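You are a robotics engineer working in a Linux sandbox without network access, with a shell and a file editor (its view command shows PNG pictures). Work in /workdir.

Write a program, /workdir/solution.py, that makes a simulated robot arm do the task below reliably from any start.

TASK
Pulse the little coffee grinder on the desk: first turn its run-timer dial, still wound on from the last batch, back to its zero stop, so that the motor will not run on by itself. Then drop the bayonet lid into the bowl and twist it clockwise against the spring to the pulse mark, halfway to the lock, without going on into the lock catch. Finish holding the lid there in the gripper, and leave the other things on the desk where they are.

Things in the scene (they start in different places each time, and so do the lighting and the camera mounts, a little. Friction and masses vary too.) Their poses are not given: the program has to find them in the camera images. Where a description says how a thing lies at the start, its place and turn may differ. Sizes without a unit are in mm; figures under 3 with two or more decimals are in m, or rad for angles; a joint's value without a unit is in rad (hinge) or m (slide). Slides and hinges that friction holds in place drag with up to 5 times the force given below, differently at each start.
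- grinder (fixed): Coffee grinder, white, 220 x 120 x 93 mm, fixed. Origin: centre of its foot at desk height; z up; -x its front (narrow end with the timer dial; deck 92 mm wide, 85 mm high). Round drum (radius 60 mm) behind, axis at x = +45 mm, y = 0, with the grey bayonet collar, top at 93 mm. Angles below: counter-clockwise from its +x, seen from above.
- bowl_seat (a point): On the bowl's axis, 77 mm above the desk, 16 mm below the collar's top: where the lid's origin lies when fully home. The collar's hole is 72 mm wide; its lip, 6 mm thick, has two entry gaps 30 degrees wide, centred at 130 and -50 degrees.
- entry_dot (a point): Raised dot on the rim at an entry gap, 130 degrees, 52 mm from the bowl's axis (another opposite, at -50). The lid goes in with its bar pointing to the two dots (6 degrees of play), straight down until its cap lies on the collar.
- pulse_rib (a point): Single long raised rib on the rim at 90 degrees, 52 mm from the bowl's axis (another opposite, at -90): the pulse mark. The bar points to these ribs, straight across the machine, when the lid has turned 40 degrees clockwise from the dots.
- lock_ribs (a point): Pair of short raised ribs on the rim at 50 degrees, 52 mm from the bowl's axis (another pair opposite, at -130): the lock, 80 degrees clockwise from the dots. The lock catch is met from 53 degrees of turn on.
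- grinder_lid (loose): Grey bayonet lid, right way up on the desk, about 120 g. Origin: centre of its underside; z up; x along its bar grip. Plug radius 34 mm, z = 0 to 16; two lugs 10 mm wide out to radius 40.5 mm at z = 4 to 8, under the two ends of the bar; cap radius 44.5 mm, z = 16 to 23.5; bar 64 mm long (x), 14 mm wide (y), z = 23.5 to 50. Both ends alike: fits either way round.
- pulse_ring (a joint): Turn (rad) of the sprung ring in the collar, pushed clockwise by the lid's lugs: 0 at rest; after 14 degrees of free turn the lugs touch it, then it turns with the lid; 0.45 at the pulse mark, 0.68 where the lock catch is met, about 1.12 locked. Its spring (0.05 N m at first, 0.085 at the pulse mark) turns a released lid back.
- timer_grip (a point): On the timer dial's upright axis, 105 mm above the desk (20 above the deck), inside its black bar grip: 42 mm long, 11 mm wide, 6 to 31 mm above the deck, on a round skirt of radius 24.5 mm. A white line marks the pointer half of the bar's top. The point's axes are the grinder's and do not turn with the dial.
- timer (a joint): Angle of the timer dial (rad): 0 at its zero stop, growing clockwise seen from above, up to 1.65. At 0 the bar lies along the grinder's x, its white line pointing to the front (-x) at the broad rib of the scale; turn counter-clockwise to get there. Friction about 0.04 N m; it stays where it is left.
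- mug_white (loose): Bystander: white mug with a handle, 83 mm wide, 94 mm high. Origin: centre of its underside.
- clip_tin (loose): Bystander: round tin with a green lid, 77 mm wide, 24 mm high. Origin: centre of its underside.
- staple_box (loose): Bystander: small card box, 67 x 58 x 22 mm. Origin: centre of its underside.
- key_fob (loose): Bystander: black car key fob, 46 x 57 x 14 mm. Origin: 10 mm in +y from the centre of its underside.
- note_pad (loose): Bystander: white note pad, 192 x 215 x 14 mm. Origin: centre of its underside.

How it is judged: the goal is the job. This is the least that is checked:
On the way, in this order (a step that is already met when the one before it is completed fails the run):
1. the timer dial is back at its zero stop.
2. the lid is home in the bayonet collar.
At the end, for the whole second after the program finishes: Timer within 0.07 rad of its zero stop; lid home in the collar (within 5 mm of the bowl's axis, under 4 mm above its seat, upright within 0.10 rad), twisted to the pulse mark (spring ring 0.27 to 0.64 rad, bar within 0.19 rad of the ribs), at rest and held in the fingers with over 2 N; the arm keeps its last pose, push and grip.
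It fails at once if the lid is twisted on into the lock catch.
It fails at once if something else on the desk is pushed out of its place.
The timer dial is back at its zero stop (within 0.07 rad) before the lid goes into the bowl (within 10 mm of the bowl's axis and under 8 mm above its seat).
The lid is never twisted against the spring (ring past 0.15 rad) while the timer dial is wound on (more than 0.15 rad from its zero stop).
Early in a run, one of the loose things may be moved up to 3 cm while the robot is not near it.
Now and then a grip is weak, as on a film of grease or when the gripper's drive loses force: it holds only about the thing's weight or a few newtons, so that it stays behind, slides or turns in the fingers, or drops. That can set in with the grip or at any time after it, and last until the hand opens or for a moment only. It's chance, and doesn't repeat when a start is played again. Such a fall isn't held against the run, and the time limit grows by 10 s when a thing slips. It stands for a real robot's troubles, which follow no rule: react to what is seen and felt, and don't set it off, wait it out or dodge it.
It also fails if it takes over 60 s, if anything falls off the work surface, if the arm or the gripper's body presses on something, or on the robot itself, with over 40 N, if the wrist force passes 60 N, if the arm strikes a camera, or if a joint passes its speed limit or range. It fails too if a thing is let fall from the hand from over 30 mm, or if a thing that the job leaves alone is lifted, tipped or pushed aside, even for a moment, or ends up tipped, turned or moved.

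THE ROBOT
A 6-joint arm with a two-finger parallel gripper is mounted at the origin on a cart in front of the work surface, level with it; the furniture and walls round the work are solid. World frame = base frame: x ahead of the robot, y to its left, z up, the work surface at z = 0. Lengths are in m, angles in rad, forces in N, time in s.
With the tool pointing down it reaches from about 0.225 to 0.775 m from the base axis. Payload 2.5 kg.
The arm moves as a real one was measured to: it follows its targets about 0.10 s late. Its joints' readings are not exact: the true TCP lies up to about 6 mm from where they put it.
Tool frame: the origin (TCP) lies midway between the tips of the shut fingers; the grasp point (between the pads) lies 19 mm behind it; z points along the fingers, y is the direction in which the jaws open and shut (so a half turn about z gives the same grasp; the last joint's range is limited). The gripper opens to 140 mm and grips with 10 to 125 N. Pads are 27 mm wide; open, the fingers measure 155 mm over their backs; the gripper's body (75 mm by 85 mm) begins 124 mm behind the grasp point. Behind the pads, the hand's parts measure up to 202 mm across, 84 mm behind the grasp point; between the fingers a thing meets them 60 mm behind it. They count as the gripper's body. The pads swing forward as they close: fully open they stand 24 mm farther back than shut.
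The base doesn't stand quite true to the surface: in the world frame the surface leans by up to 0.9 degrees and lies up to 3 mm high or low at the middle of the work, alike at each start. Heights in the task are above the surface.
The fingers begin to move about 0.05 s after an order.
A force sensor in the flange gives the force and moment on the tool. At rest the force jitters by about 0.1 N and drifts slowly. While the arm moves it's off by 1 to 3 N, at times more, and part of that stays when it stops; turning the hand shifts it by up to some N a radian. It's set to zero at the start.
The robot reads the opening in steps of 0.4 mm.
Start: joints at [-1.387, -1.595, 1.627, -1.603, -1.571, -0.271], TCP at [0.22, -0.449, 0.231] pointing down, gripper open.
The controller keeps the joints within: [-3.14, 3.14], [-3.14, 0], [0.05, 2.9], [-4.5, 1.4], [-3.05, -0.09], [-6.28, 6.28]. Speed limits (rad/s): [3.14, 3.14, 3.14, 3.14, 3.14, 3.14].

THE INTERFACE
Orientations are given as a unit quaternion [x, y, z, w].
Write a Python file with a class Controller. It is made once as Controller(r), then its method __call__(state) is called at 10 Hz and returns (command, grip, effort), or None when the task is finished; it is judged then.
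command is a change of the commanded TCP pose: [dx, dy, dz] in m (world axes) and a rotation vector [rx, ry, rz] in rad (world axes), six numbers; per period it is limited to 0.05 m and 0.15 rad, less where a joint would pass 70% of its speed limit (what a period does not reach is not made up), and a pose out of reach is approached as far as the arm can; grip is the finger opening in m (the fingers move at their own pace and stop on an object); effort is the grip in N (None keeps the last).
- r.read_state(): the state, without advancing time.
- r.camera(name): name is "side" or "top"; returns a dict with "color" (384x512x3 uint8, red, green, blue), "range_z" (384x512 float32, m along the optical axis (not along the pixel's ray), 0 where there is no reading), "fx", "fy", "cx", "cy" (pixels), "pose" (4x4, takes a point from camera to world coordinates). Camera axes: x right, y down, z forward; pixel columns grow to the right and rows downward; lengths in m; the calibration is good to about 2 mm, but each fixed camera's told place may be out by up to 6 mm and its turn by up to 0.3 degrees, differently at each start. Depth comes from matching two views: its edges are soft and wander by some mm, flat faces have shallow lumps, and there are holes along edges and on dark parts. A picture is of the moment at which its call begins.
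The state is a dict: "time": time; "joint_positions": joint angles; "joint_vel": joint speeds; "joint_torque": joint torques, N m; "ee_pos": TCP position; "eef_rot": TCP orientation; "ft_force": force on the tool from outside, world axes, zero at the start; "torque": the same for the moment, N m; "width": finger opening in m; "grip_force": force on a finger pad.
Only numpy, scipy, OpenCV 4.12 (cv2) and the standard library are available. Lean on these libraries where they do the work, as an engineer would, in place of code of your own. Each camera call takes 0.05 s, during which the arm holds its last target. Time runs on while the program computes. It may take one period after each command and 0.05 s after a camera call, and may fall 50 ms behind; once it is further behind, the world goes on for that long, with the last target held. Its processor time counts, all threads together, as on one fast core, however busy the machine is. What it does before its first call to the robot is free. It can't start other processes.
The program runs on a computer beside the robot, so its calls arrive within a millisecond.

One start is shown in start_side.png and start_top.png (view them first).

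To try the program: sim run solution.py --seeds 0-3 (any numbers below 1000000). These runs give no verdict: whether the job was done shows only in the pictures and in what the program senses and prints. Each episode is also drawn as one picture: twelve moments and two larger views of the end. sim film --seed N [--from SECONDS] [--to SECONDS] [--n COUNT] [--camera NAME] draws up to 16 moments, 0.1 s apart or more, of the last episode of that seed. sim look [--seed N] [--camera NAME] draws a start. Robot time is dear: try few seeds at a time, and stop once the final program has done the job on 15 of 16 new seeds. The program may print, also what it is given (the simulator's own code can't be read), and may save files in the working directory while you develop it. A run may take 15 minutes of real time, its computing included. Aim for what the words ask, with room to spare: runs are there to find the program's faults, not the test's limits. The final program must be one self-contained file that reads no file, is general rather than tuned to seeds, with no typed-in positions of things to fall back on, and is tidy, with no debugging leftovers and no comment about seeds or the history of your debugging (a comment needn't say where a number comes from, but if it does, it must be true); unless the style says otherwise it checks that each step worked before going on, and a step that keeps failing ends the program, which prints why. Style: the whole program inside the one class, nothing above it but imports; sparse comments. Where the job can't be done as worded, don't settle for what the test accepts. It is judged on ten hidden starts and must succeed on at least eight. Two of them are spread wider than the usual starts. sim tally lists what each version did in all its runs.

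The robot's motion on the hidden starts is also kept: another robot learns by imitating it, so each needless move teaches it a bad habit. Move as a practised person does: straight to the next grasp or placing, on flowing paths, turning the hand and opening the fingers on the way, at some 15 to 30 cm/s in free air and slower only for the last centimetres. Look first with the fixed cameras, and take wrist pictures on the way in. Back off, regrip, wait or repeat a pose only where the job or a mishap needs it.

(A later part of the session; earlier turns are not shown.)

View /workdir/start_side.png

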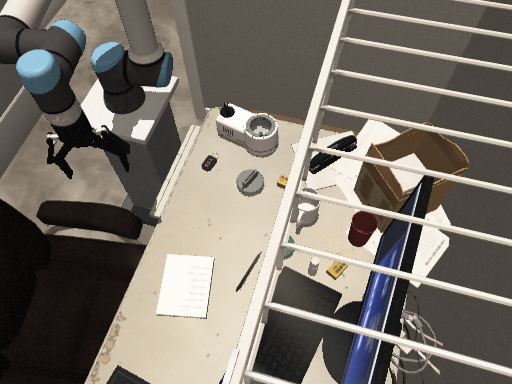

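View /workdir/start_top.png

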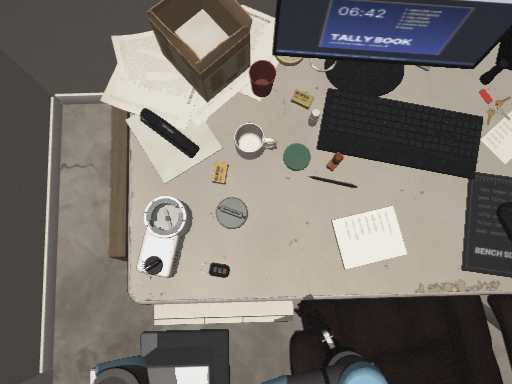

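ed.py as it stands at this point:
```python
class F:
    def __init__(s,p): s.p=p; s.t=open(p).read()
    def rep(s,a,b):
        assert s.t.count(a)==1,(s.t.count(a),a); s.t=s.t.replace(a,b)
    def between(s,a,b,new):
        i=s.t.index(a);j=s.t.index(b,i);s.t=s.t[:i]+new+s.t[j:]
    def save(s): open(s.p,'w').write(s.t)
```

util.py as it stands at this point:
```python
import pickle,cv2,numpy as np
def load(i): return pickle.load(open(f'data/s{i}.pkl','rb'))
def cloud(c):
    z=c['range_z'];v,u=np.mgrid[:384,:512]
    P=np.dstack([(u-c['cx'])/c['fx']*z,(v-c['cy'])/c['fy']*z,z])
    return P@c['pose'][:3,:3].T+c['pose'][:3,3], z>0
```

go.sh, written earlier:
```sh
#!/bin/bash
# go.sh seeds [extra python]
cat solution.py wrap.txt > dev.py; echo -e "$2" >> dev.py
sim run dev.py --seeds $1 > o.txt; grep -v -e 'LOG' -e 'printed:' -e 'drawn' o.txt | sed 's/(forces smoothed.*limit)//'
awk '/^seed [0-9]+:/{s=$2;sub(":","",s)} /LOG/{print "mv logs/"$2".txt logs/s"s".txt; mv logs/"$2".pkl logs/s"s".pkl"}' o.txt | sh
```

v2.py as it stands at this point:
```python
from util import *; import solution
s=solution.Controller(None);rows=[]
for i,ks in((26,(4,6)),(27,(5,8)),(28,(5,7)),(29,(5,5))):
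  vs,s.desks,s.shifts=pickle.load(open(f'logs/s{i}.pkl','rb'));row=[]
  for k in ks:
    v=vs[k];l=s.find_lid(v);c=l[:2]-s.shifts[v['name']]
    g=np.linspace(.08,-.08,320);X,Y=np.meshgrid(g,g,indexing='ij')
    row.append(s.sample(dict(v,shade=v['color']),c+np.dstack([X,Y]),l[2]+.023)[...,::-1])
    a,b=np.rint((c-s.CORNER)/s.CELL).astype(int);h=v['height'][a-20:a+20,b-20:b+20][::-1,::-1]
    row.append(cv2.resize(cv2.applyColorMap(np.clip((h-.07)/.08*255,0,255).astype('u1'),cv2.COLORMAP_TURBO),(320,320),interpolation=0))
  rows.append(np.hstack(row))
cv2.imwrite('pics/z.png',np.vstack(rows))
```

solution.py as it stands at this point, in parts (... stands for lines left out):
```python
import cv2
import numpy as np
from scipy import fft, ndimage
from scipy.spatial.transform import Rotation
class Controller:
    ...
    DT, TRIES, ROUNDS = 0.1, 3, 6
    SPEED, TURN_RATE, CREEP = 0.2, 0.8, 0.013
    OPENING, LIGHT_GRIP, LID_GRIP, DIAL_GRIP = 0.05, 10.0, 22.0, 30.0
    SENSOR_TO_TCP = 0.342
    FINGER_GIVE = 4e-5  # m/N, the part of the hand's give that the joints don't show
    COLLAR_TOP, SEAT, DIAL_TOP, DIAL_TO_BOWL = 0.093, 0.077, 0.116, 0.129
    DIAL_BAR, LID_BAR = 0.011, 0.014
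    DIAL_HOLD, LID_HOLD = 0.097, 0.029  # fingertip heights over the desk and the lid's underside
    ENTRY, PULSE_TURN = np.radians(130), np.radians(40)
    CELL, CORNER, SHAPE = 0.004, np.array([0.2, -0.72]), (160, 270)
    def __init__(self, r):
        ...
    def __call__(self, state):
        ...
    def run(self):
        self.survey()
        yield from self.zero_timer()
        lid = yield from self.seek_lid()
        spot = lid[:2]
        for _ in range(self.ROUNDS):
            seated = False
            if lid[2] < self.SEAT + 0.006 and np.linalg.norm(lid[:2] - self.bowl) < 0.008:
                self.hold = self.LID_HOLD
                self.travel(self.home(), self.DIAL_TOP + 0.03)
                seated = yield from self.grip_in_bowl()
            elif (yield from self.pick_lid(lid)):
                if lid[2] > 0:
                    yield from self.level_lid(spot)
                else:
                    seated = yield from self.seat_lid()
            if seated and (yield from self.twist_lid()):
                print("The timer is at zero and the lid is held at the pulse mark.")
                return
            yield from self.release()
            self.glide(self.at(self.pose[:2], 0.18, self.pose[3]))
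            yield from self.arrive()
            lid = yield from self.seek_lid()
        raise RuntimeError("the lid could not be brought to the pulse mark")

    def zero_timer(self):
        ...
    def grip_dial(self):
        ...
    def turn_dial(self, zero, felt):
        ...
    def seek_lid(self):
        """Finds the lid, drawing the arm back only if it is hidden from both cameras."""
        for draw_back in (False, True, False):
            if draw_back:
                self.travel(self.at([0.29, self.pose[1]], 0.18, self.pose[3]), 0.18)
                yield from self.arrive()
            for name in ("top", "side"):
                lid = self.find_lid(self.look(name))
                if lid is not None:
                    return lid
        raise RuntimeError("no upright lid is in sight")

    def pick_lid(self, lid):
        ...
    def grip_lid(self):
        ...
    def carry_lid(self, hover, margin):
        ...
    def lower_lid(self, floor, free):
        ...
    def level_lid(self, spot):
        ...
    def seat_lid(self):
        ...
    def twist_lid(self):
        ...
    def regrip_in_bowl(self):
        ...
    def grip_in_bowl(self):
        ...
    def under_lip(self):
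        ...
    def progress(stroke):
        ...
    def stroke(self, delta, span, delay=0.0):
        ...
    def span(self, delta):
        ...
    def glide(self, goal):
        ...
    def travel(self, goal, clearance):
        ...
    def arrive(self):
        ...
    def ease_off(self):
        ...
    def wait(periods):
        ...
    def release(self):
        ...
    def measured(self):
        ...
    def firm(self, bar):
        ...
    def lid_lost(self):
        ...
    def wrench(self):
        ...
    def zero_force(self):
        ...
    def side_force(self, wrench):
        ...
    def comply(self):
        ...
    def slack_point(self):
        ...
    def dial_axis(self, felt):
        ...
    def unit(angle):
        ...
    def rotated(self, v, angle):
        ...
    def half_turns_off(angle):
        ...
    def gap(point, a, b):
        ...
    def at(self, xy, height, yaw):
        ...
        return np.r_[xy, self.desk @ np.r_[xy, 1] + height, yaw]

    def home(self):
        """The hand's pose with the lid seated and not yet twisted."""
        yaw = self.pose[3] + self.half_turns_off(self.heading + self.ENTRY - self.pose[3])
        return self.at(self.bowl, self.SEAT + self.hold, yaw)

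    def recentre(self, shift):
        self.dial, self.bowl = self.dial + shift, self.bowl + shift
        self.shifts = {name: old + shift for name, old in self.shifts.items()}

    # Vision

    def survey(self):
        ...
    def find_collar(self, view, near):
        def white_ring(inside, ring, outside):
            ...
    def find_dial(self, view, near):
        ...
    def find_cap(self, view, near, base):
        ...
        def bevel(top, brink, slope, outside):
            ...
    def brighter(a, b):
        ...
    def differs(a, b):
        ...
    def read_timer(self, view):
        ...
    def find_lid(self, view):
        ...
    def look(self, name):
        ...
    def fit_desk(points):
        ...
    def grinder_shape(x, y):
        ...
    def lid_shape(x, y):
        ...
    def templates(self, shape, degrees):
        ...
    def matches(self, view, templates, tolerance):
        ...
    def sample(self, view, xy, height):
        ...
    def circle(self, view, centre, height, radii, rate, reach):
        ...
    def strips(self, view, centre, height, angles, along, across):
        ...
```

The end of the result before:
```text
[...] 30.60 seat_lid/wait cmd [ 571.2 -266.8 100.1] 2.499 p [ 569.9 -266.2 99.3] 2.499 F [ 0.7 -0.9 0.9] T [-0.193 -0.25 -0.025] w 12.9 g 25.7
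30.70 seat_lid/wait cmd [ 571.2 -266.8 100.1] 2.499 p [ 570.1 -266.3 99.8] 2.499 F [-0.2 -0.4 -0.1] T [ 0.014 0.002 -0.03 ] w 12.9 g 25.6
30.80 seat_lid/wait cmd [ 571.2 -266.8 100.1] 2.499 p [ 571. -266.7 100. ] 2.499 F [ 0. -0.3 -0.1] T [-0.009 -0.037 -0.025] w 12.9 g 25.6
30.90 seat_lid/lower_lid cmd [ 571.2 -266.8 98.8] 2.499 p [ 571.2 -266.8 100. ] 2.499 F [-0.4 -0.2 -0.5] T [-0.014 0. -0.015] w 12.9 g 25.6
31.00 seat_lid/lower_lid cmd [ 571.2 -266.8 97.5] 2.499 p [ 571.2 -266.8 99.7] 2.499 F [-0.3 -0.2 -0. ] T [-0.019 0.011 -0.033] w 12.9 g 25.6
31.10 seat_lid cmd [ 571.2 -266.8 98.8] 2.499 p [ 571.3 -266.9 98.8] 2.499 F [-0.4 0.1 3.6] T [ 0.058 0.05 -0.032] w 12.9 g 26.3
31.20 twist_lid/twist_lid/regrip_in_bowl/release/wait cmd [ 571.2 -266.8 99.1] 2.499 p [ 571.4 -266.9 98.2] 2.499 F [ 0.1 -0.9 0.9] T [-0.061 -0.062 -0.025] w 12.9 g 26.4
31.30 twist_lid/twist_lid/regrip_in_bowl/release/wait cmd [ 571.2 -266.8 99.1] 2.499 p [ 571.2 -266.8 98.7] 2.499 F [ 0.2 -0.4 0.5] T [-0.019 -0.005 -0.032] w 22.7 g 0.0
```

```bash
cd /workdir; python3 - <<'E'
from ed import F
f=F('solution.py')
f.rep("if lid[2] < self.SEAT + 0.006 and np.linalg.norm(lid[:2] - self.bowl) < 0.008:","if self.lies_home(lid):")
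f.rep('''                if lid is not None:
                    return lid
''','''                # The slanting side view misplaces a lid that lies tilted on something.
                if lid is not None and (name == "top" or lid[2] == 0 or self.lies_home(lid)):
                    return lid
''')
f.rep('''    def recentre''','''    def lies_home(self, lid):
        return lid[2] < self.SEAT + 0.006 and np.linalg.norm(lid[:2] - self.bowl) < 0.008

    def recentre''')
f.save()
E
cp solution.py watch.py; cat >> watch.py <<'E'
Base=Controller
class Controller(Base):
    def run(s):
        s.survey(); a=s.find_lid(s.look('top')); out=[]
        while s.state['time']<5:
            yield; yield
            b=s.find_lid(s.look('top'))
            if b is not None and np.linalg.norm((a-b)[:2])>.003: out.append((round(s.state['time'],1),round(1e3*np.linalg.norm((a-b)[:2])))); a=b
        print(out)
E
sim run watch.py --seeds 40-47 | grep '\[' | grep -v peaks
```

```bash
cd /workdir; sed -n 1,345p solution.py
```

```text
    []
    []
    []
    []
    []
    []
    []
    []
```

```text
import cv2
import numpy as np
from scipy import fft, ndimage
from scipy.spatial.transform import Rotation


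class Controller:
    """Zeroes the grinder's timer, then seats the lid and holds it at the pulse mark.

    Poses are [x, y, z, yaw] with the tool square to the desk and its x along the bar it grips.
    Turning the dial also reveals its axis, which ties both cameras to the arm.
    """

    DT, TRIES, ROUNDS = 0.1, 3, 6
    SPEED, TURN_RATE, CREEP = 0.2, 0.8, 0.013
    OPENING, LIGHT_GRIP, LID_GRIP, DIAL_GRIP = 0.05, 10.0, 22.0, 30.0
    SENSOR_TO_TCP = 0.342
    FINGER_GIVE = 4e-5  # m/N, the part of the hand's give that the joints don't show

    COLLAR_TOP, SEAT, DIAL_TOP, DIAL_TO_BOWL = 0.093, 0.077, 0.116, 0.129
    DIAL_BAR, LID_BAR = 0.011, 0.014
    DIAL_HOLD, LID_HOLD = 0.097, 0.029  # fingertip heights over the desk and the lid's underside
    ENTRY, PULSE_TURN = np.radians(130), np.radians(40)

    CELL, CORNER, SHAPE = 0.004, np.array([0.2, -0.72]), (160, 270)

    def __init__(self, r):
        cv2.setNumThreads(1)
        self.r = r
        self.grinder_templates = self.templates(self.grinder_shape, range(-180, 180, 10))
        self.lid_templates = self.templates(self.lid_shape, range(0, 180, 15))
        self.desks, self.shifts = {}, {}
        self.pose, self.strokes = None, []
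        self.tare = np.zeros(6)
        self.grip, self.effort, self.weak_periods = self.OPENING, self.LIGHT_GRIP, 0
        self.job = self.run()

    def __call__(self, state):
        self.state = state
        if self.pose is None:
            self.pose = self.measured()
            self.sent = self.pose[:3].copy(), Rotation.from_quat(state["eef_rot"])
        self.weak_periods = 0 if state["grip_force"] > 0.8 * self.effort else self.weak_periods + 1
        try:
            next(self.job)
        except StopIteration:
            return None
        except RuntimeError as why:
            print("Stopped:", why)
            return None
        for stroke in self.strokes:
            done = self.progress(stroke)
            stroke["time"] += self.DT
            self.pose = self.pose + stroke["delta"] * (self.progress(stroke) - done)
        self.strokes = [s for s in self.strokes if self.progress(s) < 1]
        turn = self.lean * Rotation.from_euler("xz", [np.pi, self.pose[3]])
        command = np.r_[self.pose[:3] - self.sent[0], (turn * self.sent[1].inv()).as_rotvec()]
        self.sent = self.pose[:3].copy(), turn
        return command, self.grip, self.effort

    # The job: each step is a generator that yields once per period

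    def run(self):
        self.survey()
        yield from self.zero_timer()
        lid = yield from self.seek_lid()
        spot = lid[:2]
        for _ in range(self.ROUNDS):
            seated = False
            if self.lies_home(lid):
                self.hold = self.LID_HOLD
                self.travel(self.home(), self.DIAL_TOP + 0.03)
                seated = yield from self.grip_in_bowl()
            elif (yield from self.pick_lid(lid)):
                if lid[2] > 0:
                    yield from self.level_lid(spot)
                else:
                    seated = yield from self.seat_lid()
            if seated and (yield from self.twist_lid()):
                print("The timer is at zero and the lid is held at the pulse mark.")
                return
            yield from self.release()
            self.glide(self.at(self.pose[:2], 0.18, self.pose[3]))
            yield from self.arrive()
            lid = yield from self.seek_lid()
        raise RuntimeError("the lid could not be brought to the pulse mark")

    def zero_timer(self):
        self.travel(self.at(self.dial, self.DIAL_HOLD, self.heading - self.timer), self.DIAL_TOP + 0.035)
        yield from self.arrive()
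        zero, felt = self.pose[3] + self.timer, []
        for _ in range(self.TRIES):
            self.zero_force()
            if (yield from self.grip_dial()) and (yield from self.turn_dial(zero, felt)):
                self.recentre(self.dial_axis(felt) - self.dial)
                self.grip = self.OPENING
                yield
                return
            print("The dial did not come to its stop; gripping it again.")
            yield from self.release()
            if felt:
                self.glide(np.r_[self.dial_axis(felt), self.pose[2], min(felt[-1][2], zero - 0.1)])
                yield from self.arrive()
        raise RuntimeError("the timer could not be turned to zero")

    def grip_dial(self):
        """Closes lightly and lets the hand move over until both pads bear on the bar."""
        self.grip, self.effort = 0.0, self.LIGHT_GRIP
        for period in range(14):
            yield
            if period >= 2:
                self.pose[:2] = self.slack_point()
                if np.linalg.norm(self.side_force(self.wrench())) < 6:
                    self.effort = self.DIAL_GRIP
                    if self.state["width"] < self.DIAL_BAR + 0.001:
                        return self.state["width"] > self.DIAL_BAR / 2
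        return False

    def turn_dial(self, zero, felt):
        """Turns about the dial's own axis until the torque steps up at the stop."""
        turn = zero + 0.035 - self.pose[3]
        self.stroke([0, 0, 0, turn], max(turn / self.TURN_RATE, 0.9))
        drag, rest = [], 0
        while self.pose[3] < zero + 0.1:
            yield
            yaw, torque = self.measured()[3], -self.wrench()[5]
            if self.weak_periods > 2 or torque > 1.0:
                return False
            if not self.firm(self.DIAL_BAR):
                rest += not self.strokes
                if rest > 8:
                    return False
                continue
            here = self.slack_point()
            felt.append(np.r_[here, yaw])
            axis = self.dial_axis(felt)
            self.pose[:2] = axis + self.rotated(here - axis, self.pose[3] - yaw)
            if yaw < zero - 0.02:
                drag.append(torque)
            elif drag and torque > np.median(drag[-3:]) + 0.08:
                self.strokes = []
                return True
            rest += not self.strokes
            if rest > 2:
                self.pose[3] += 0.008
        return False

    def seek_lid(self):
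        """Finds the lid, drawing the arm back only if it is hidden from both cameras."""
        for draw_back in (False, True, False):
            if draw_back:
                self.travel(self.at([0.29, self.pose[1]], 0.18, self.pose[3]), 0.18)
                yield from self.arrive()
            for name in ("top", "side"):
                lid = self.find_lid(self.look(name))
                # The slanting side view misplaces a lid that lies tilted on something.
                if lid is not None and (name == "top" or lid[2] == 0 or self.lies_home(lid)):
                    return lid
        raise RuntimeError("no upright lid is in sight")

    def pick_lid(self, lid):
        goal = self.at(lid[:2], lid[2] + self.LID_HOLD, lid[3])
        above = np.linalg.norm(goal[:2] - self.pose[:2]) < 0.015
        self.travel(goal, lid[2] + 0.065 if above else max(self.DIAL_TOP, lid[2] + 0.05) + 0.02)
        yield from self.arrive()
        self.hold = self.LID_HOLD + self.pose[2] - goal[2]
        if self.hold > self.LID_HOLD + 0.012:
            print("The fingers met something on the way down to the lid.")
            return False
        return (yield from self.grip_lid())

    def grip_lid(self):
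        self.zero_force()
        for _ in range(2):
            self.grip, self.effort = 0.0, self.LID_GRIP
            for _ in range(6):
                yield
                if self.firm(self.LID_BAR):
                    return True
            print("The grip on the lid is not firm.")
            yield from self.release()
        return False

    def carry_lid(self, hover, margin):
        over_dial = self.gap(self.dial, self.pose[:2], hover[:2]) < 0.085
        self.travel(hover, (self.DIAL_TOP if over_dial else self.COLLAR_TOP) + margin + self.hold)
        may_hang_low = False
        while self.strokes:
            yield
            if self.lid_lost():
                return False
            if self.wrench()[2] < -15:
                print("The lid caught on something.")
                self.pose[2] = self.measured()[2]
                return False
            may_hang_low |= self.weak_periods > 0
            if np.linalg.norm(self.pose[:2] - hover[:2]) < 1e-4:
                if self.wrench()[2] > 8:
                    yield from self.ease_off()
                elif may_hang_low and self.pose[2] < hover[2] + 0.012:
                    self.strokes = []
        yield
        self.zero_force()
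        return True

    def lower_lid(self, floor, free):
        """Creeps down until the lid touches, adding the untouched sensor readings to free."""
        while self.wrench()[2] < 3.5 and np.linalg.norm(self.side_force(self.wrench())) < 2:
            if self.lid_lost():
                return False
            if self.pose[2] < floor:
                print("The lid met nothing to rest on.")
                return False
            free.append(self.wrench())
            self.pose[2] -= self.CREEP * self.DT
            yield
        return True

    def level_lid(self, spot):
        """A lid that fell on something is gripped askew, so it is first stood on the flat desk."""
        print("Standing the lid on the desk to level it.")
        hover = self.at(spot, self.hold + 0.02, self.home()[3])
        if (yield from self.carry_lid(hover, 0.035)):
            yield from self.lower_lid(hover[2] - 0.035, [])
            self.pose[2] = self.measured()[2]

    def seat_lid(self):
        """Lowers the lid by feel, stepping away from the rim wherever it touches."""
        rim = self.COLLAR_TOP - self.SEAT
        if not (yield from self.carry_lid(self.home() + [0, 0, rim + 0.004, 0], 0.022)):
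            return False
        home, free = self.home()[2], [np.zeros(6)]
        for _ in range(7):
            if not (yield from self.lower_lid(home - 0.008, free)):
                return False
            first = self.wrench()
            self.pose[2] = self.measured()[2]
            yield
            touch, here = (first + self.wrench()) / 2 - np.mean(free[-3:], axis=0), self.measured()
            away, step = self.side_force(touch), 0.0015
            rim = max(rim, here[2] - home)
            if np.linalg.norm(away) < 0.45 * touch[2]:
                if here[2] - home < rim - 0.007:
                    self.pose[2] += 0.0003
                    return True
                # On a flat, the moment that the sideways force doesn't explain shows which edge bears.
                away, step = (self.SENSOR_TO_TCP + self.hold) * touch[:2] - self.SENSOR_TO_TCP * away, 0.003
            if np.linalg.norm(here[:2] - self.bowl) > 0.012:
                break
            self.pose[:3] = here[:3] + np.r_[step * away / np.linalg.norm(away), 0.0008]
            yield from self.wait(3)
        print("The lid would not go into the collar.")
        return False

    def twist_lid(self):
        sure = abs(self.measured()[2] - self.home()[2]) < 0.0045
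        for attempt in range(self.TRIES):
            if attempt or not sure:
                print("Gripping the lid afresh in the bowl.")
                if not (yield from self.regrip_in_bowl()):
                    return False
            arm = self.pose[:2] - self.bowl
            self.stroke(np.r_[self.rotated(arm, -self.PULSE_TURN) - arm, 0, -self.PULSE_TURN], 1.1)
            rest = 0
            while rest < 3 and self.weak_periods < 3 and self.wrench()[5] < 0.55:
                self.comply()
                yield
                rest += not self.strokes
            self.strokes = []
            if rest == 3 and self.firm(self.LID_BAR):
                if (sure and self.wrench()[5] > 0.04) or (yield from self.under_lip()):
                    return True
        return False

    def regrip_in_bowl(self):
        entry = self.home()[3]
        if self.firm(self.LID_BAR) and abs(self.pose[3] - entry) > 0.02:
            self.glide(np.r_[self.pose[:3], entry])
            yield from self.arrive()
        yield from self.release()
        self.hold = self.LID_HOLD
        self.glide(self.home())
        return (yield from self.grip_in_bowl())

    def grip_in_bowl(self):
        return (yield from self.arrive()) and (yield from self.grip_lid())

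    def under_lip(self):
        """A light tug: a twisted lid that is home catches on the lip."""
        level, caught = self.pose[2], False
        self.pose[2] += 0.001
        yield from self.wait(3)
        self.zero_force()
        while not caught and self.pose[2] < level + 0.008:
            self.pose[2] += 0.0008
            yield
            caught = self.wrench()[2] < -2.5
        self.pose[2] = max(level, self.measured()[2] - 0.0018) if caught else level
        yield from self.wait(3)
        return caught and self.firm(self.LID_BAR)

    # Motion

    @staticmethod
    def progress(stroke):
        s = np.clip(stroke["time"] / stroke["span"] + 1e-9, 0, 1)
        return s * s * (3 - 2 * s)

    def stroke(self, delta, span, delay=0.0):
        """Queues a smooth move; moves that overlap in time add up to one flowing path."""
        self.strokes.append({"delta": np.array(delta, float), "span": span, "time": -delay})

    def span(self, delta):
        distance = np.linalg.norm(delta[:3])
        return max(distance / self.SPEED, 0.4 + 3 * distance, abs(delta[3]) / self.TURN_RATE)

    def glide(self, goal):
        self.stroke(goal - self.pose, self.span(goal - self.pose))

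    def travel(self, goal, clearance):
        """Rises to the clearance height if below it, crosses over and comes straight down."""
        delta = goal - self.pose
        delta[3] = self.half_turns_off(delta[3])
        level = max(self.at(goal[:2], clearance, 0)[2], goal[2])
        rise, drop = level - self.pose[2], level - goal[2]
        across, start = np.r_[delta[:2], min(rise, 0), delta[3]], 0.0
        if rise > 0:
            self.stroke([0, 0, rise, 0], 0.4 + 3.5 * rise)
            start = 0.45 * (0.4 + 3.5 * rise)
        self.stroke(across, self.span(across), start)
        arrival, last = start + self.span(across), min(drop, 0.02)
        if drop > last:
            falling = 0.4 + 4 * (drop - last)
            self.stroke([0, 0, last - drop, 0], falling, max(arrival + 0.15 - falling, arrival - 0.55, 0))
        if last > 0:
            self.stroke([0, 0, -last, 0], 0.6, arrival - 0.15)

    def arrive(self):
        """Waits for the queued moves; stops and eases off if the hand comes down on something."""
        free, rest = self.wrench()[2], 0
        while rest < 2:
            rest += not self.strokes
            yield
            if self.wrench()[2] > free + 10:
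                yield from self.ease_off()
```

```bash
cd /workdir; cp solution.py watch.py; cat >> watch.py <<'E'
Base=Controller
class Controller(Base):
    def run(s):
        s.survey(); raw=lambda n:(lambda l:None if l is None else l[:2]-s.shifts[n])(s.find_lid(s.look(n)))
        a=raw('top'); out=[]; p0=s.pose[:3].copy()
        for k,_ in enumerate(s.zero_timer()):
            yield
            if k%2==0:
                b=raw('top')
                if b is None: out.append('?')
                elif np.linalg.norm(a-b)>.003:
                    out.append('t%.1f moved %.0f, hand gone %.0f, from lid %.0f'%(s.state['time'],1e3*np.linalg.norm(a-b),1e3*np.linalg.norm(s.state['ee_pos']-p0),1e3*np.linalg.norm(s.state['ee_pos'][:2]-a))); a=b
        print(out,'end %.1f'%s.state['time'])
E
sim run watch.py --seeds 40-47 | grep '\[' | grep -v peaks
```

```text
    ['t3.0 moved 21, hand gone 416, from lid 203'] end 6.2
    ['t2.0 moved 15, hand gone 269, from lid 416'] end 5.0
    ['t3.5 moved 22, hand gone 237, from lid 296'] end 4.7
    ['t2.8 moved 26, hand gone 449, from lid 301'] end 6.5
    ['t3.2 moved 23, hand gone 254, from lid 461'] end 4.8
    ['t3.0 moved 25, hand gone 364, from lid 289'] end 5.2
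    ['t3.5 moved 19, hand gone 409, from lid 294'] end 6.2
    ['t3.8 moved 20, hand gone 362, from lid 212'] end 5.8
```

```bash
cd /workdir; python3 - <<'E'
from ed import F
f=F('solution.py')
f.rep('''        above = np.linalg.norm(goal[:2] - self.pose[:2]) < 0.015
        self.travel(goal, lid[2] + 0.065 if above else max(self.DIAL_TOP, lid[2] + 0.05) + 0.02)
''','''        distance = np.linalg.norm(goal[:2] - self.pose[:2])
        self.travel(goal, lid[2] + 0.065 if distance < 0.015 else max(self.DIAL_TOP, lid[2] + 0.05) + 0.02)
        if distance > 0.2:
            yield from self.follow_lid(lid)
''')
f.rep('''    def grip_lid(self):''','''    def follow_lid(self, lid):
        """Glances at the lid on the way in and steers after it if it has been moved."""
        while np.linalg.norm(lid[:2] - self.pose[:2]) > 0.15:
            yield
        for name in ("top", "side"):
            now = self.find_lid(self.look(name))
            if now is not None:
                if 0.007 < np.linalg.norm(now[:2] - lid[:2]) < 0.05:
                    self.stroke(np.r_[now[:2] - lid[:2], 0, 0], 0.5)
                return
            yield

    def grip_lid(self):''')
f.rep('''        for draw_back in (False, True, False):
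            if draw_back:
''','''        for attempt in range(self.TRIES):
            if attempt == 1:
''')
f.rep('''        yield from self.arrive()
        zero, felt = self.pose[3] + self.timer, []
''','''        if not (yield from self.arrive()) and self.pose[2] > self.at(self.dial, self.DIAL_TOP - 0.005, 0)[2]:
            raise RuntimeError("the fingers met something on the way down to the dial")
        zero, felt = self.pose[3] + self.timer, []
''')
f.rep("                self.strokes = []\n                return True\n","                self.strokes = []\n                return True\n")
f.save()
E
./go.sh 50-53 "_f=Controller.find_lid\ndef g(s,v):\n    l=_f(s,v)\n    if l is not None and not hasattr(s,'lied') and np.linalg.norm(l[:2]-s.pose[:2])>.23: s.lied=1; l[:2]+=[.018,.018]\n    s.lied=1\n    return l\nController.find_lid=g"
```

```text
seed 50: ran (18.59 s, 0.09 s of it while the program computed)
  peaks : {'wrist_N': 19.51, 'joint_speed': 0.49}
    shift [-0.2  4.4] dial [458.2 -75.7] bowl [581.8 -39.2] heading 0.287 timer 0.90
    shift [5.4 3.5] dial [463.6 -72.2] bowl [587.2 -35.7] heading 0.287 timer 0.90
    t 5.0 lid top [ 416.8 -396.1    0.    47. ]
    t 6.1 lid top [ 416.8 -395.7    0.    47. ]
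    The lid slipped from the fingers.
    t 9.4 lid top None
    t 9.4 lid side [ 415.6 -398.5    0.    44. ]
    t 16.0 seated at [ 0.3 -0.1 -0.8]
    t 17.3 end Tz 0.196 w 12.9 g 23.8 dz -0.3 bar 0.001
    The timer is at zero and the lid is held at the pulse mark.
seed 51: ran (31.83 s, 0.08 s of it while the program computed)
  peaks : {'wrist_N': 16.8, 'joint_speed': 0.4}
    shift [-0.8 -1.4] dial [ 385. -325.] bowl [ 512.8 -346.2] heading -0.164 timer 1.00
    shift [2.8 0.8] dial [ 387.8 -324.2] bowl [ 515.6 -345.4] heading -0.164 timer 1.00
    t 4.0 lid top [ 657.2 -155.     0.    81. ]
    t 5.3 lid top None
    t 5.5 lid side None
    The lid would not go into the collar.
    t 14.6 lid top None
    t 14.6 lid side [ 516.  -345.8   85.4  120. ]
    t 16.0 lid top [ 516.4 -351.8   88.2  122. ]
    t 16.6 lid top [ 516.  -351.4   88.5  122. ]
    Standing the lid on the desk to level it.
    t 22.7 lid top None
    t 22.7 lid side [ 672.  -153.4    0.   118. ]
    t 29.2 seated at [ 0.9 -4.1  1.5]
    t 30.5 end Tz 0.102 w 12.9 g 23.5 dz 1.9 bar 0.001
    The timer is at zero and the lid is held at the pulse mark.
seed 52: ran (14.02 s, 0.07 s of it while the program computed)
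  peaks : {'wrist_N': 8.92, 'joint_speed': 0.41}
    shift [4.2 3.2] dial [ 480.8 -164. ] bowl [ 610.2 -150.4] heading 0.105 timer 0.88
    shift [-7.1  5.2] dial [ 473.7 -158.8] bowl [ 603.1 -145.2] heading 0.105 timer 0.88
    t 4.6 lid top [ 553.5 -364.4    0.    56. ]
    t 5.3 lid top None
    t 5.5 lid side None
    t 11.4 seated at [ 0.1 -0.2  0.1]
    t 12.7 end Tz 0.090 w 12.9 g 22.9 dz 0.5 bar 0.001
    The timer is at zero and the lid is held at the pulse mark.
seed 53: ran (20.38 s, 0.08 s of it while the program computed)
  peaks : {'wrist_N': 10.37, 'joint_speed': 0.37}
    shift [1.4 1.6] dial [ 442.6 -464.9] bowl [ 568.6 -431.2] heading 0.261 timer 1.20
    shift [-1.9  5.5] dial [ 440.7 -459.4] bowl [ 566.7 -425.7] heading 0.261 timer 1.20
    t 4.2 lid top [ 553.1 -159.7    0.     8. ]
    t 5.4 lid top None
    t 5.6 lid side None
    The lid would not go into the collar.
    t 13.5 lid top None
    t 13.5 lid side [ 559.9 -431.3   79.9  145. ]
    t 15.3 lid top [ 568.3 -426.5   75.9  145. ]
    t 17.8 seated at [ 0.  -0.   0.1]
    t 19.1 end Tz 0.160 w 12.9 g 23.4 dz 0.2 bar 0.001
    The timer is at zero and the lid is held at the pulse mark.
4 run
```

```bash
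cd /workdir; cat > v2.py <<'E'
from util import *
rows=[]
for i in (51,52,53):
    vs,_,_=pickle.load(open(f'logs/s{i}.pkl','rb'));rows.append(np.hstack([v['color'][...,::-1] for v in vs[2:5]]))
cv2.imwrite('pics/z.png',np.vstack(rows))
E
python3 v2.py; awk '$1>3.9 && $1<6.6' logs/s51.txt | sed 's/  */ /g' | cut -c1-110
```

View /workdir/pics/z.png

```text
 3.98 pick_lid/follow_lid cmd [ 387.3 -324.1 99.6] -0.129 p [ 387.3 -324.1 95.9] -0.130 F [ 0.5 -0.3 -0.7] T [
 4.13 pick_lid/follow_lid cmd [ 387.3 -324.1 108.8] -0.129 p [ 387.3 -324. 96.7] -0.129 F [ 0.5 -0. -1.3] T [ 
 4.23 pick_lid/follow_lid cmd [ 387.9 -323.7 120.4] -0.126 p [ 387.2 -324. 101.3] -0.129 F [ 0.8 0.2 -1.3] T [
 4.33 pick_lid/follow_lid cmd [ 392.4 -320.9 131.3] -0.102 p [ 387.5 -323.9 110.4] -0.128 F [ 0.8 -0.3 -1.1] T
 4.43 pick_lid/follow_lid cmd [ 400.7 -315.4 138.4] -0.058 p [ 389. -323.1 121.5] -0.120 F [-0.5 -0.7 -0.1] T 
 4.53 pick_lid/follow_lid cmd [ 412.5 -307.8 139.5] 0.005 p [ 394. -320.1 131.6] -0.094 F [-0.2 -0.9 -0.1] T [
 4.63 pick_lid/follow_lid cmd [ 427.2 -298.2 139.5] 0.084 p [ 402.7 -314.5 137.8] -0.047 F [-0.9 0.3 -0.1] T [
 4.73 pick_lid/follow_lid cmd [ 444.4 -287. 139.5] 0.177 p [ 414.7 -306.7 139.4] 0.017 F [-1. -0.7 -0.1] T [ 0
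 4.83 pick_lid/follow_lid cmd [ 463.6 -274.5 139.5] 0.279 p [ 429.5 -297. 139.6] 0.097 F [-1.3 -0.1 -1.2] T [-
 4.93 pick_lid/follow_lid cmd [ 484.3 -261.1 139.5] 0.390 p [ 446.9 -285.7 139.6] 0.190 F [ 0.3 -0.8 -0.2] T [
 5.03 pick_lid/follow_lid cmd [ 506. -247. 139.5] 0.507 p [ 466.2 -273.2 139.6] 0.293 F [ 0.5 -0.6 -1.6] T [-0
 5.13 pick_lid/follow_lid cmd [ 528.3 -232.5 139.5] 0.626 p [ 486.9 -259.8 139.6] 0.404 F [ 1.1 0.3 -0.5] T [-
 5.23 pick_lid/follow_lid cmd [ 550.6 -218. 139.5] 0.746 p [ 508.6 -245.7 139.6] 0.521 F [ 0.6 0.2 -0.8] T [ 0
 5.33 pick_lid/follow_lid cmd [ 572.6 -203.7 139.5] 0.863 p [ 530.9 -231.3 139.7] 0.640 F [ 0.1 -0.1 -0.8] T [
 5.48 pick_lid/follow_lid cmd [ 593.6 -190.1 139.5] 0.976 p [ 555.3 -215.1 139.5] 0.771 F [-2. -0.9 -0.8] T [-
 5.63 pick_lid/arrive cmd [ 613.2 -177.3 139.5] 1.081 p [ 577. -201. 139.6] 0.888 F [-2.4 -1.1 -1.2] T [-0.12 
 5.73 pick_lid/arrive cmd [ 631. -165.7 137.2] 1.177 p [ 595.8 -189. 139.7] 0.988 F [ 0.3 1.1 -0.7] T [ 0.017 
 5.83 pick_lid/arrive cmd [ 646.4 -155.7 127.8] 1.259 p [ 615. -176.5 139.1] 1.090 F [ 1.2 -0.2 -1.7] T [ 0.02
 5.93 pick_lid/arrive cmd [ 659.1 -147.5 113.3] 1.327 p [ 632.6 -165.2 135.5] 1.184 F [-0.2 0.5 0.1] T [ 0.036
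 6.03 pick_lid/arrive cmd [ 668.4 -141.5 96.3] 1.377 p [ 647.7 -155.3 125.7] 1.264 F [ 0. 0.9 -0.4] T [ 0.025 
 6.13 pick_lid/arrive cmd [ 673.9 -137.9 78.5] 1.406 p [ 659.8 -147.3 111.2] 1.329 F [-0. 0.8 -0.5] T [ 0.039 
 6.23 pick_lid/arrive cmd [ 675.2 -137. 60.7] 1.414 p [ 668.5 -141.5 94.2] 1.376 F [ 1.2 0.6 -0.3] T [ 0.036 -
 6.33 pick_lid/arrive cmd [ 675.2 -137. 46.4] 1.414 p [ 673.5 -138.2 76.5] 1.403 F [0.6 0.5 0. ] T [ 0.052 -0.
 6.43 pick_lid/arrive cmd [ 675.2 -137. 39. ] 1.414 p [ 675. -137.1 59.4] 1.412 F [ 0.6 -0.1 -0.5] T [0.023 0.
 6.53 pick_lid/arrive cmd [ 675.2 -137. 34.9] 1.414 p [ 675. -136.9 46.4] 1.414 F [ 0. 0.3 -0.9] T [ 0.011 0.0
```

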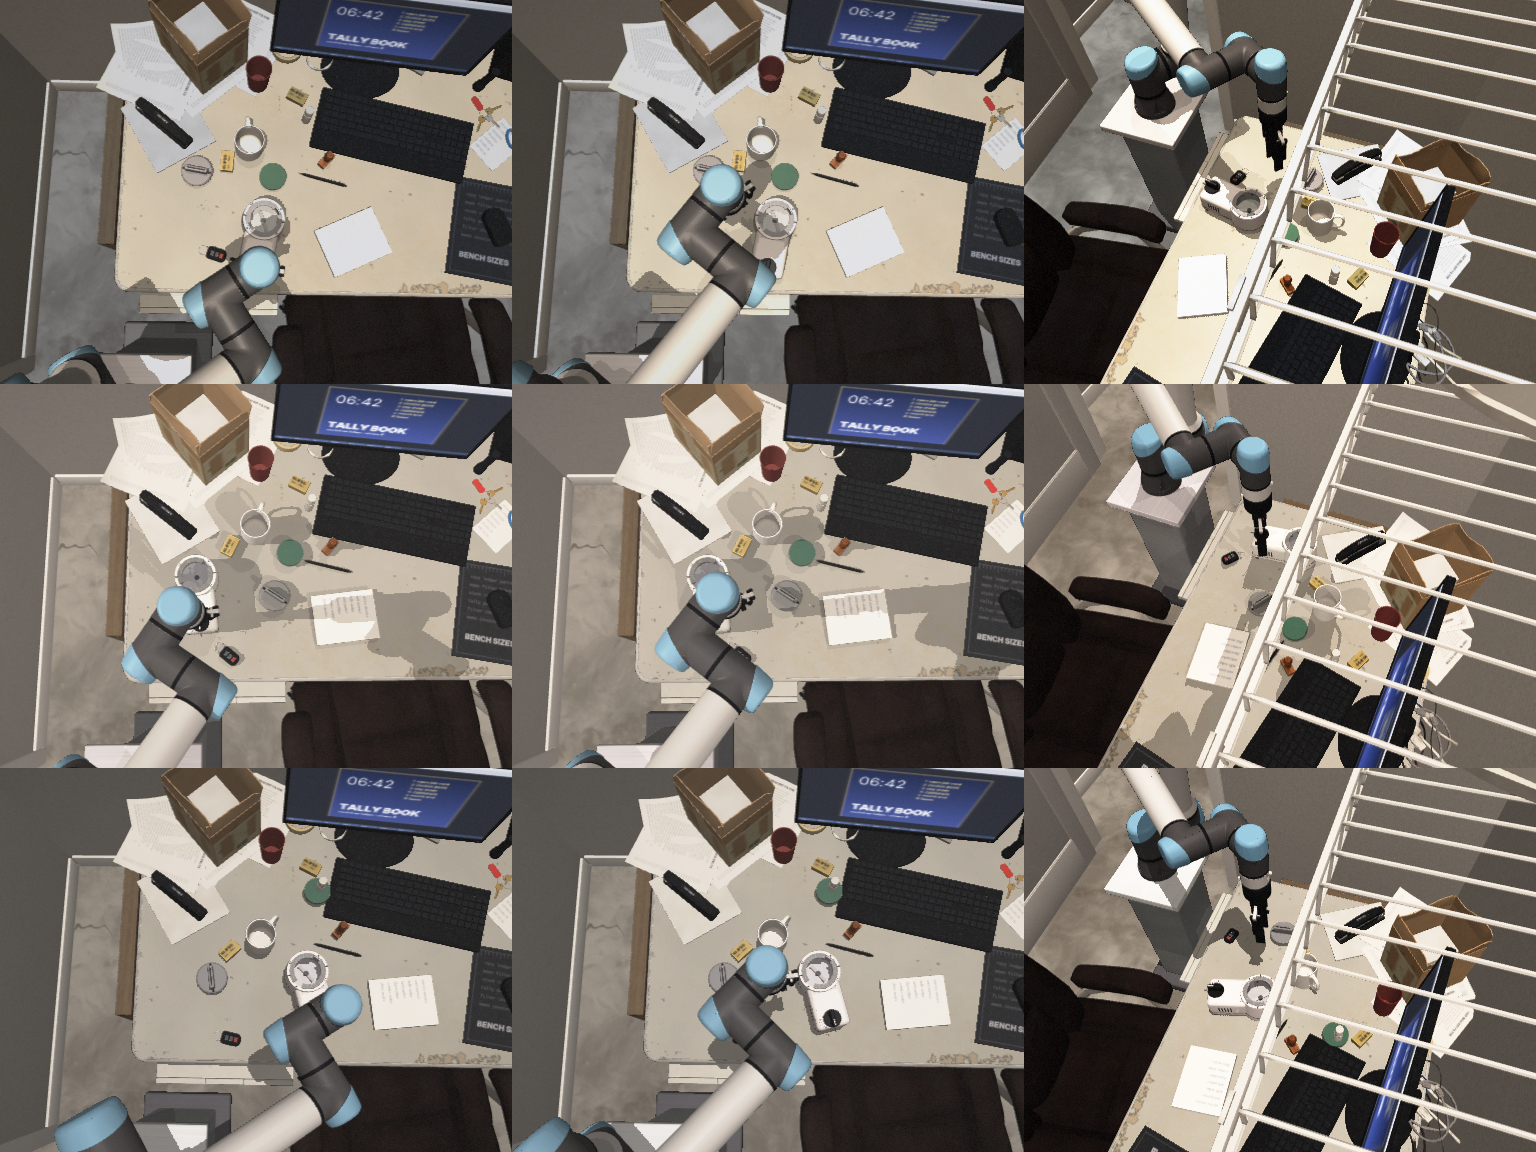

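```bash
cd /workdir; cat > v2.py <<'E'
from util import *; import solution,glob
s=solution.Controller(None);ims=[];T=[];Fa=[]
for p in sorted(glob.glob('logs/s*.pkl')):
    vs,s.desks,s.shifts=pickle.load(open(p,'rb'))
    for k,v in enumerate(vs):
        v['shade']=np.log(v['color'].astype('f4')+20);o=[]
        for c0,b,y in s.matches(v,s.lid_templates,.008):
            b0=b;b=b if b>.007 else 0;c,sc=s.find_cap(v,c0,b)
            rows=s.strips(v,c,b+.05,y+np.radians(np.arange(-30,31)),np.linspace(-.024,.024,17),np.linspace(-.012,.012,25));e=(np.diff(rows)**2).sum(1)
            rec=(p[5:-4],k,v['name'],c.round(2).tolist(),round(b0*1e3),round(float(sc),2),round(float(e.max()),3),round(float(e.max()/np.median(e)),1))
            if (sc>.4 and e.max()>.012) and not (sc>.75 and e.max()>.1) and not(50<b0*1e3<68): print(rec)
            if p=='logs/s52.pkl' and k in(0,2,3) and not o:
                g=np.linspace(.06,-.06,300);X,Y=np.meshgrid(g,g,indexing='ij');m=s.sample(dict(v,shade=v['color']),c+np.dstack([X,Y]),.023)[...,::-1].copy();cv2.circle(m,(150,150),113,(0,0,255),1); ims.append(m);print('**',rec)
            o.append(1)
cv2.imwrite('pics/z.png',np.hstack(ims))
E
python3 v2.py
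```

View /workdir/pics/z.png

```text
('s1', 1, 'side', [0.76, -0.72], -9, 0.4, 0.022, 5.1)
('s10', 1, 'side', [0.43, -0.44], 4, 0.72, 0.068, 12.9)
('s11', 0, 'top', [0.84, -0.65], -8, 0.45, 0.022, 7.1)
('s11', 1, 'side', [0.54, -0.07], 0, 0.7, 0.145, 11.4)
('s2', 1, 'side', [0.56, -0.34], 0, 0.52, 0.14, 3.1)
('s20', 1, 'side', [0.8, -0.55], -9, 0.5, 0.108, 4.0)
('s22', 4, 'side', [0.55, -0.38], 79, 0.71, 0.073, 9.4)
('s24', 1, 'side', [0.76, -0.72], -10, 0.44, 0.02, 2.6)
('s25', 1, 'side', [0.39, -0.45], 1, 0.72, 0.143, 9.2)
('s25', 3, 'top', [0.5, -0.3], 1, 0.46, 0.156, 21.3)
('s25', 4, 'side', [0.51, -0.29], 3, 0.72, 0.236, 13.0)
('s25', 4, 'side', [0.77, -0.69], -10, 0.45, 0.028, 1.2)
('s26', 4, 'side', [0.57, -0.29], 89, 0.6, 0.045, 5.2)
('s26', 6, 'side', [0.57, -0.27], 89, 0.67, 0.1, 3.9)
('s27', 1, 'side', [0.82, -0.54], -10, 0.51, 0.018, 6.3)
('s27', 1, 'side', [0.83, -0.58], -10, 0.47, 0.018, 5.4)
('s27', 7, 'side', [0.49, -0.18], 2, 0.42, 0.131, 2.7)
('s28', 0, 'top', [0.81, -0.61], -8, 0.4, 0.021, 7.9)
('s28', 2, 'top', [0.83, -0.61], -10, 0.42, 0.025, 7.5)
('s28', 4, 'side', [0.56, -0.17], 90, 0.64, 0.191, 15.5)
('s28', 5, 'top', [0.82, -0.58], -8, 0.42, 0.03, 17.2)
('s28', 8, 'top', [0.84, -0.59], -11, 0.42, 0.025, 10.1)
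('s29', 5, 'top', [0.84, -0.65], -9, 0.43, 0.017, 5.7)
('s3', 0, 'top', [0.84, -0.66], -8, 0.42, 0.019, 6.9)
('s50', 1, 'side', [0.75, -0.73], -8, 0.43, 0.018, 6.0)
('s50', 3, 'top', [0.41, -0.4], 1, 0.74, 0.112, 13.0)
('s50', 5, 'side', [0.75, -0.71], -9, 0.43, 0.02, 10.9)
('s51', 0, 'top', [0.84, -0.67], -4, 0.52, 0.016, 7.9)
('s51', 0, 'top', [0.84, -0.54], -12, 0.55, 0.018, 8.2)
('s51', 2, 'top', [0.84, -0.54], -7, 0.52, 0.017, 6.1)
('s51', 6, 'side', [0.51, -0.35], 85, 0.68, 0.244, 5.6)
('s51', 10, 'side', [0.67, -0.16], -5, 0.71, 0.355, 8.8)
('s52', 0, 'top', [0.54, -0.37], -3, 0.71, 0.207, 31.2)
** ('s52', 0, 'top', [0.54, -0.37], -3, 0.71, 0.207, 31.2)
('s52', 0, 'top', [0.84, -0.7], -7, 0.46, 0.012, 5.8)
('s52', 1, 'side', [0.55, -0.36], 2, 0.69, 0.201, 19.1)
('s52', 1, 'side', [0.77, -0.7], -9, 0.47, 0.016, 6.8)
('s52', 2, 'top', [0.56, -0.37], -2, 0.7, 0.214, 36.0)
** ('s52', 2, 'top', [0.56, -0.37], -2, 0.7, 0.214, 36.0)
('s52', 3, 'top', [0.56, -0.37], -1, 0.59, 0.209, 34.3)
** ('s52', 3, 'top', [0.56, -0.37], -1, 0.59, 0.209, 34.3)
('s52', 4, 'side', [0.57, -0.37], 1, 0.42, 0.192, 10.3)
('s53', 1, 'side', [0.55, -0.14], -3, 0.63, 0.166, 4.8)
('s53', 1, 'side', [0.84, -0.7], -6, 0.51, 0.012, 6.4)
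('s53', 4, 'side', [0.56, -0.17], -4, 0.54, 0.174, 5.9)
('s53', 6, 'side', [0.56, -0.44], 80, 0.67, 0.349, 4.5)
```

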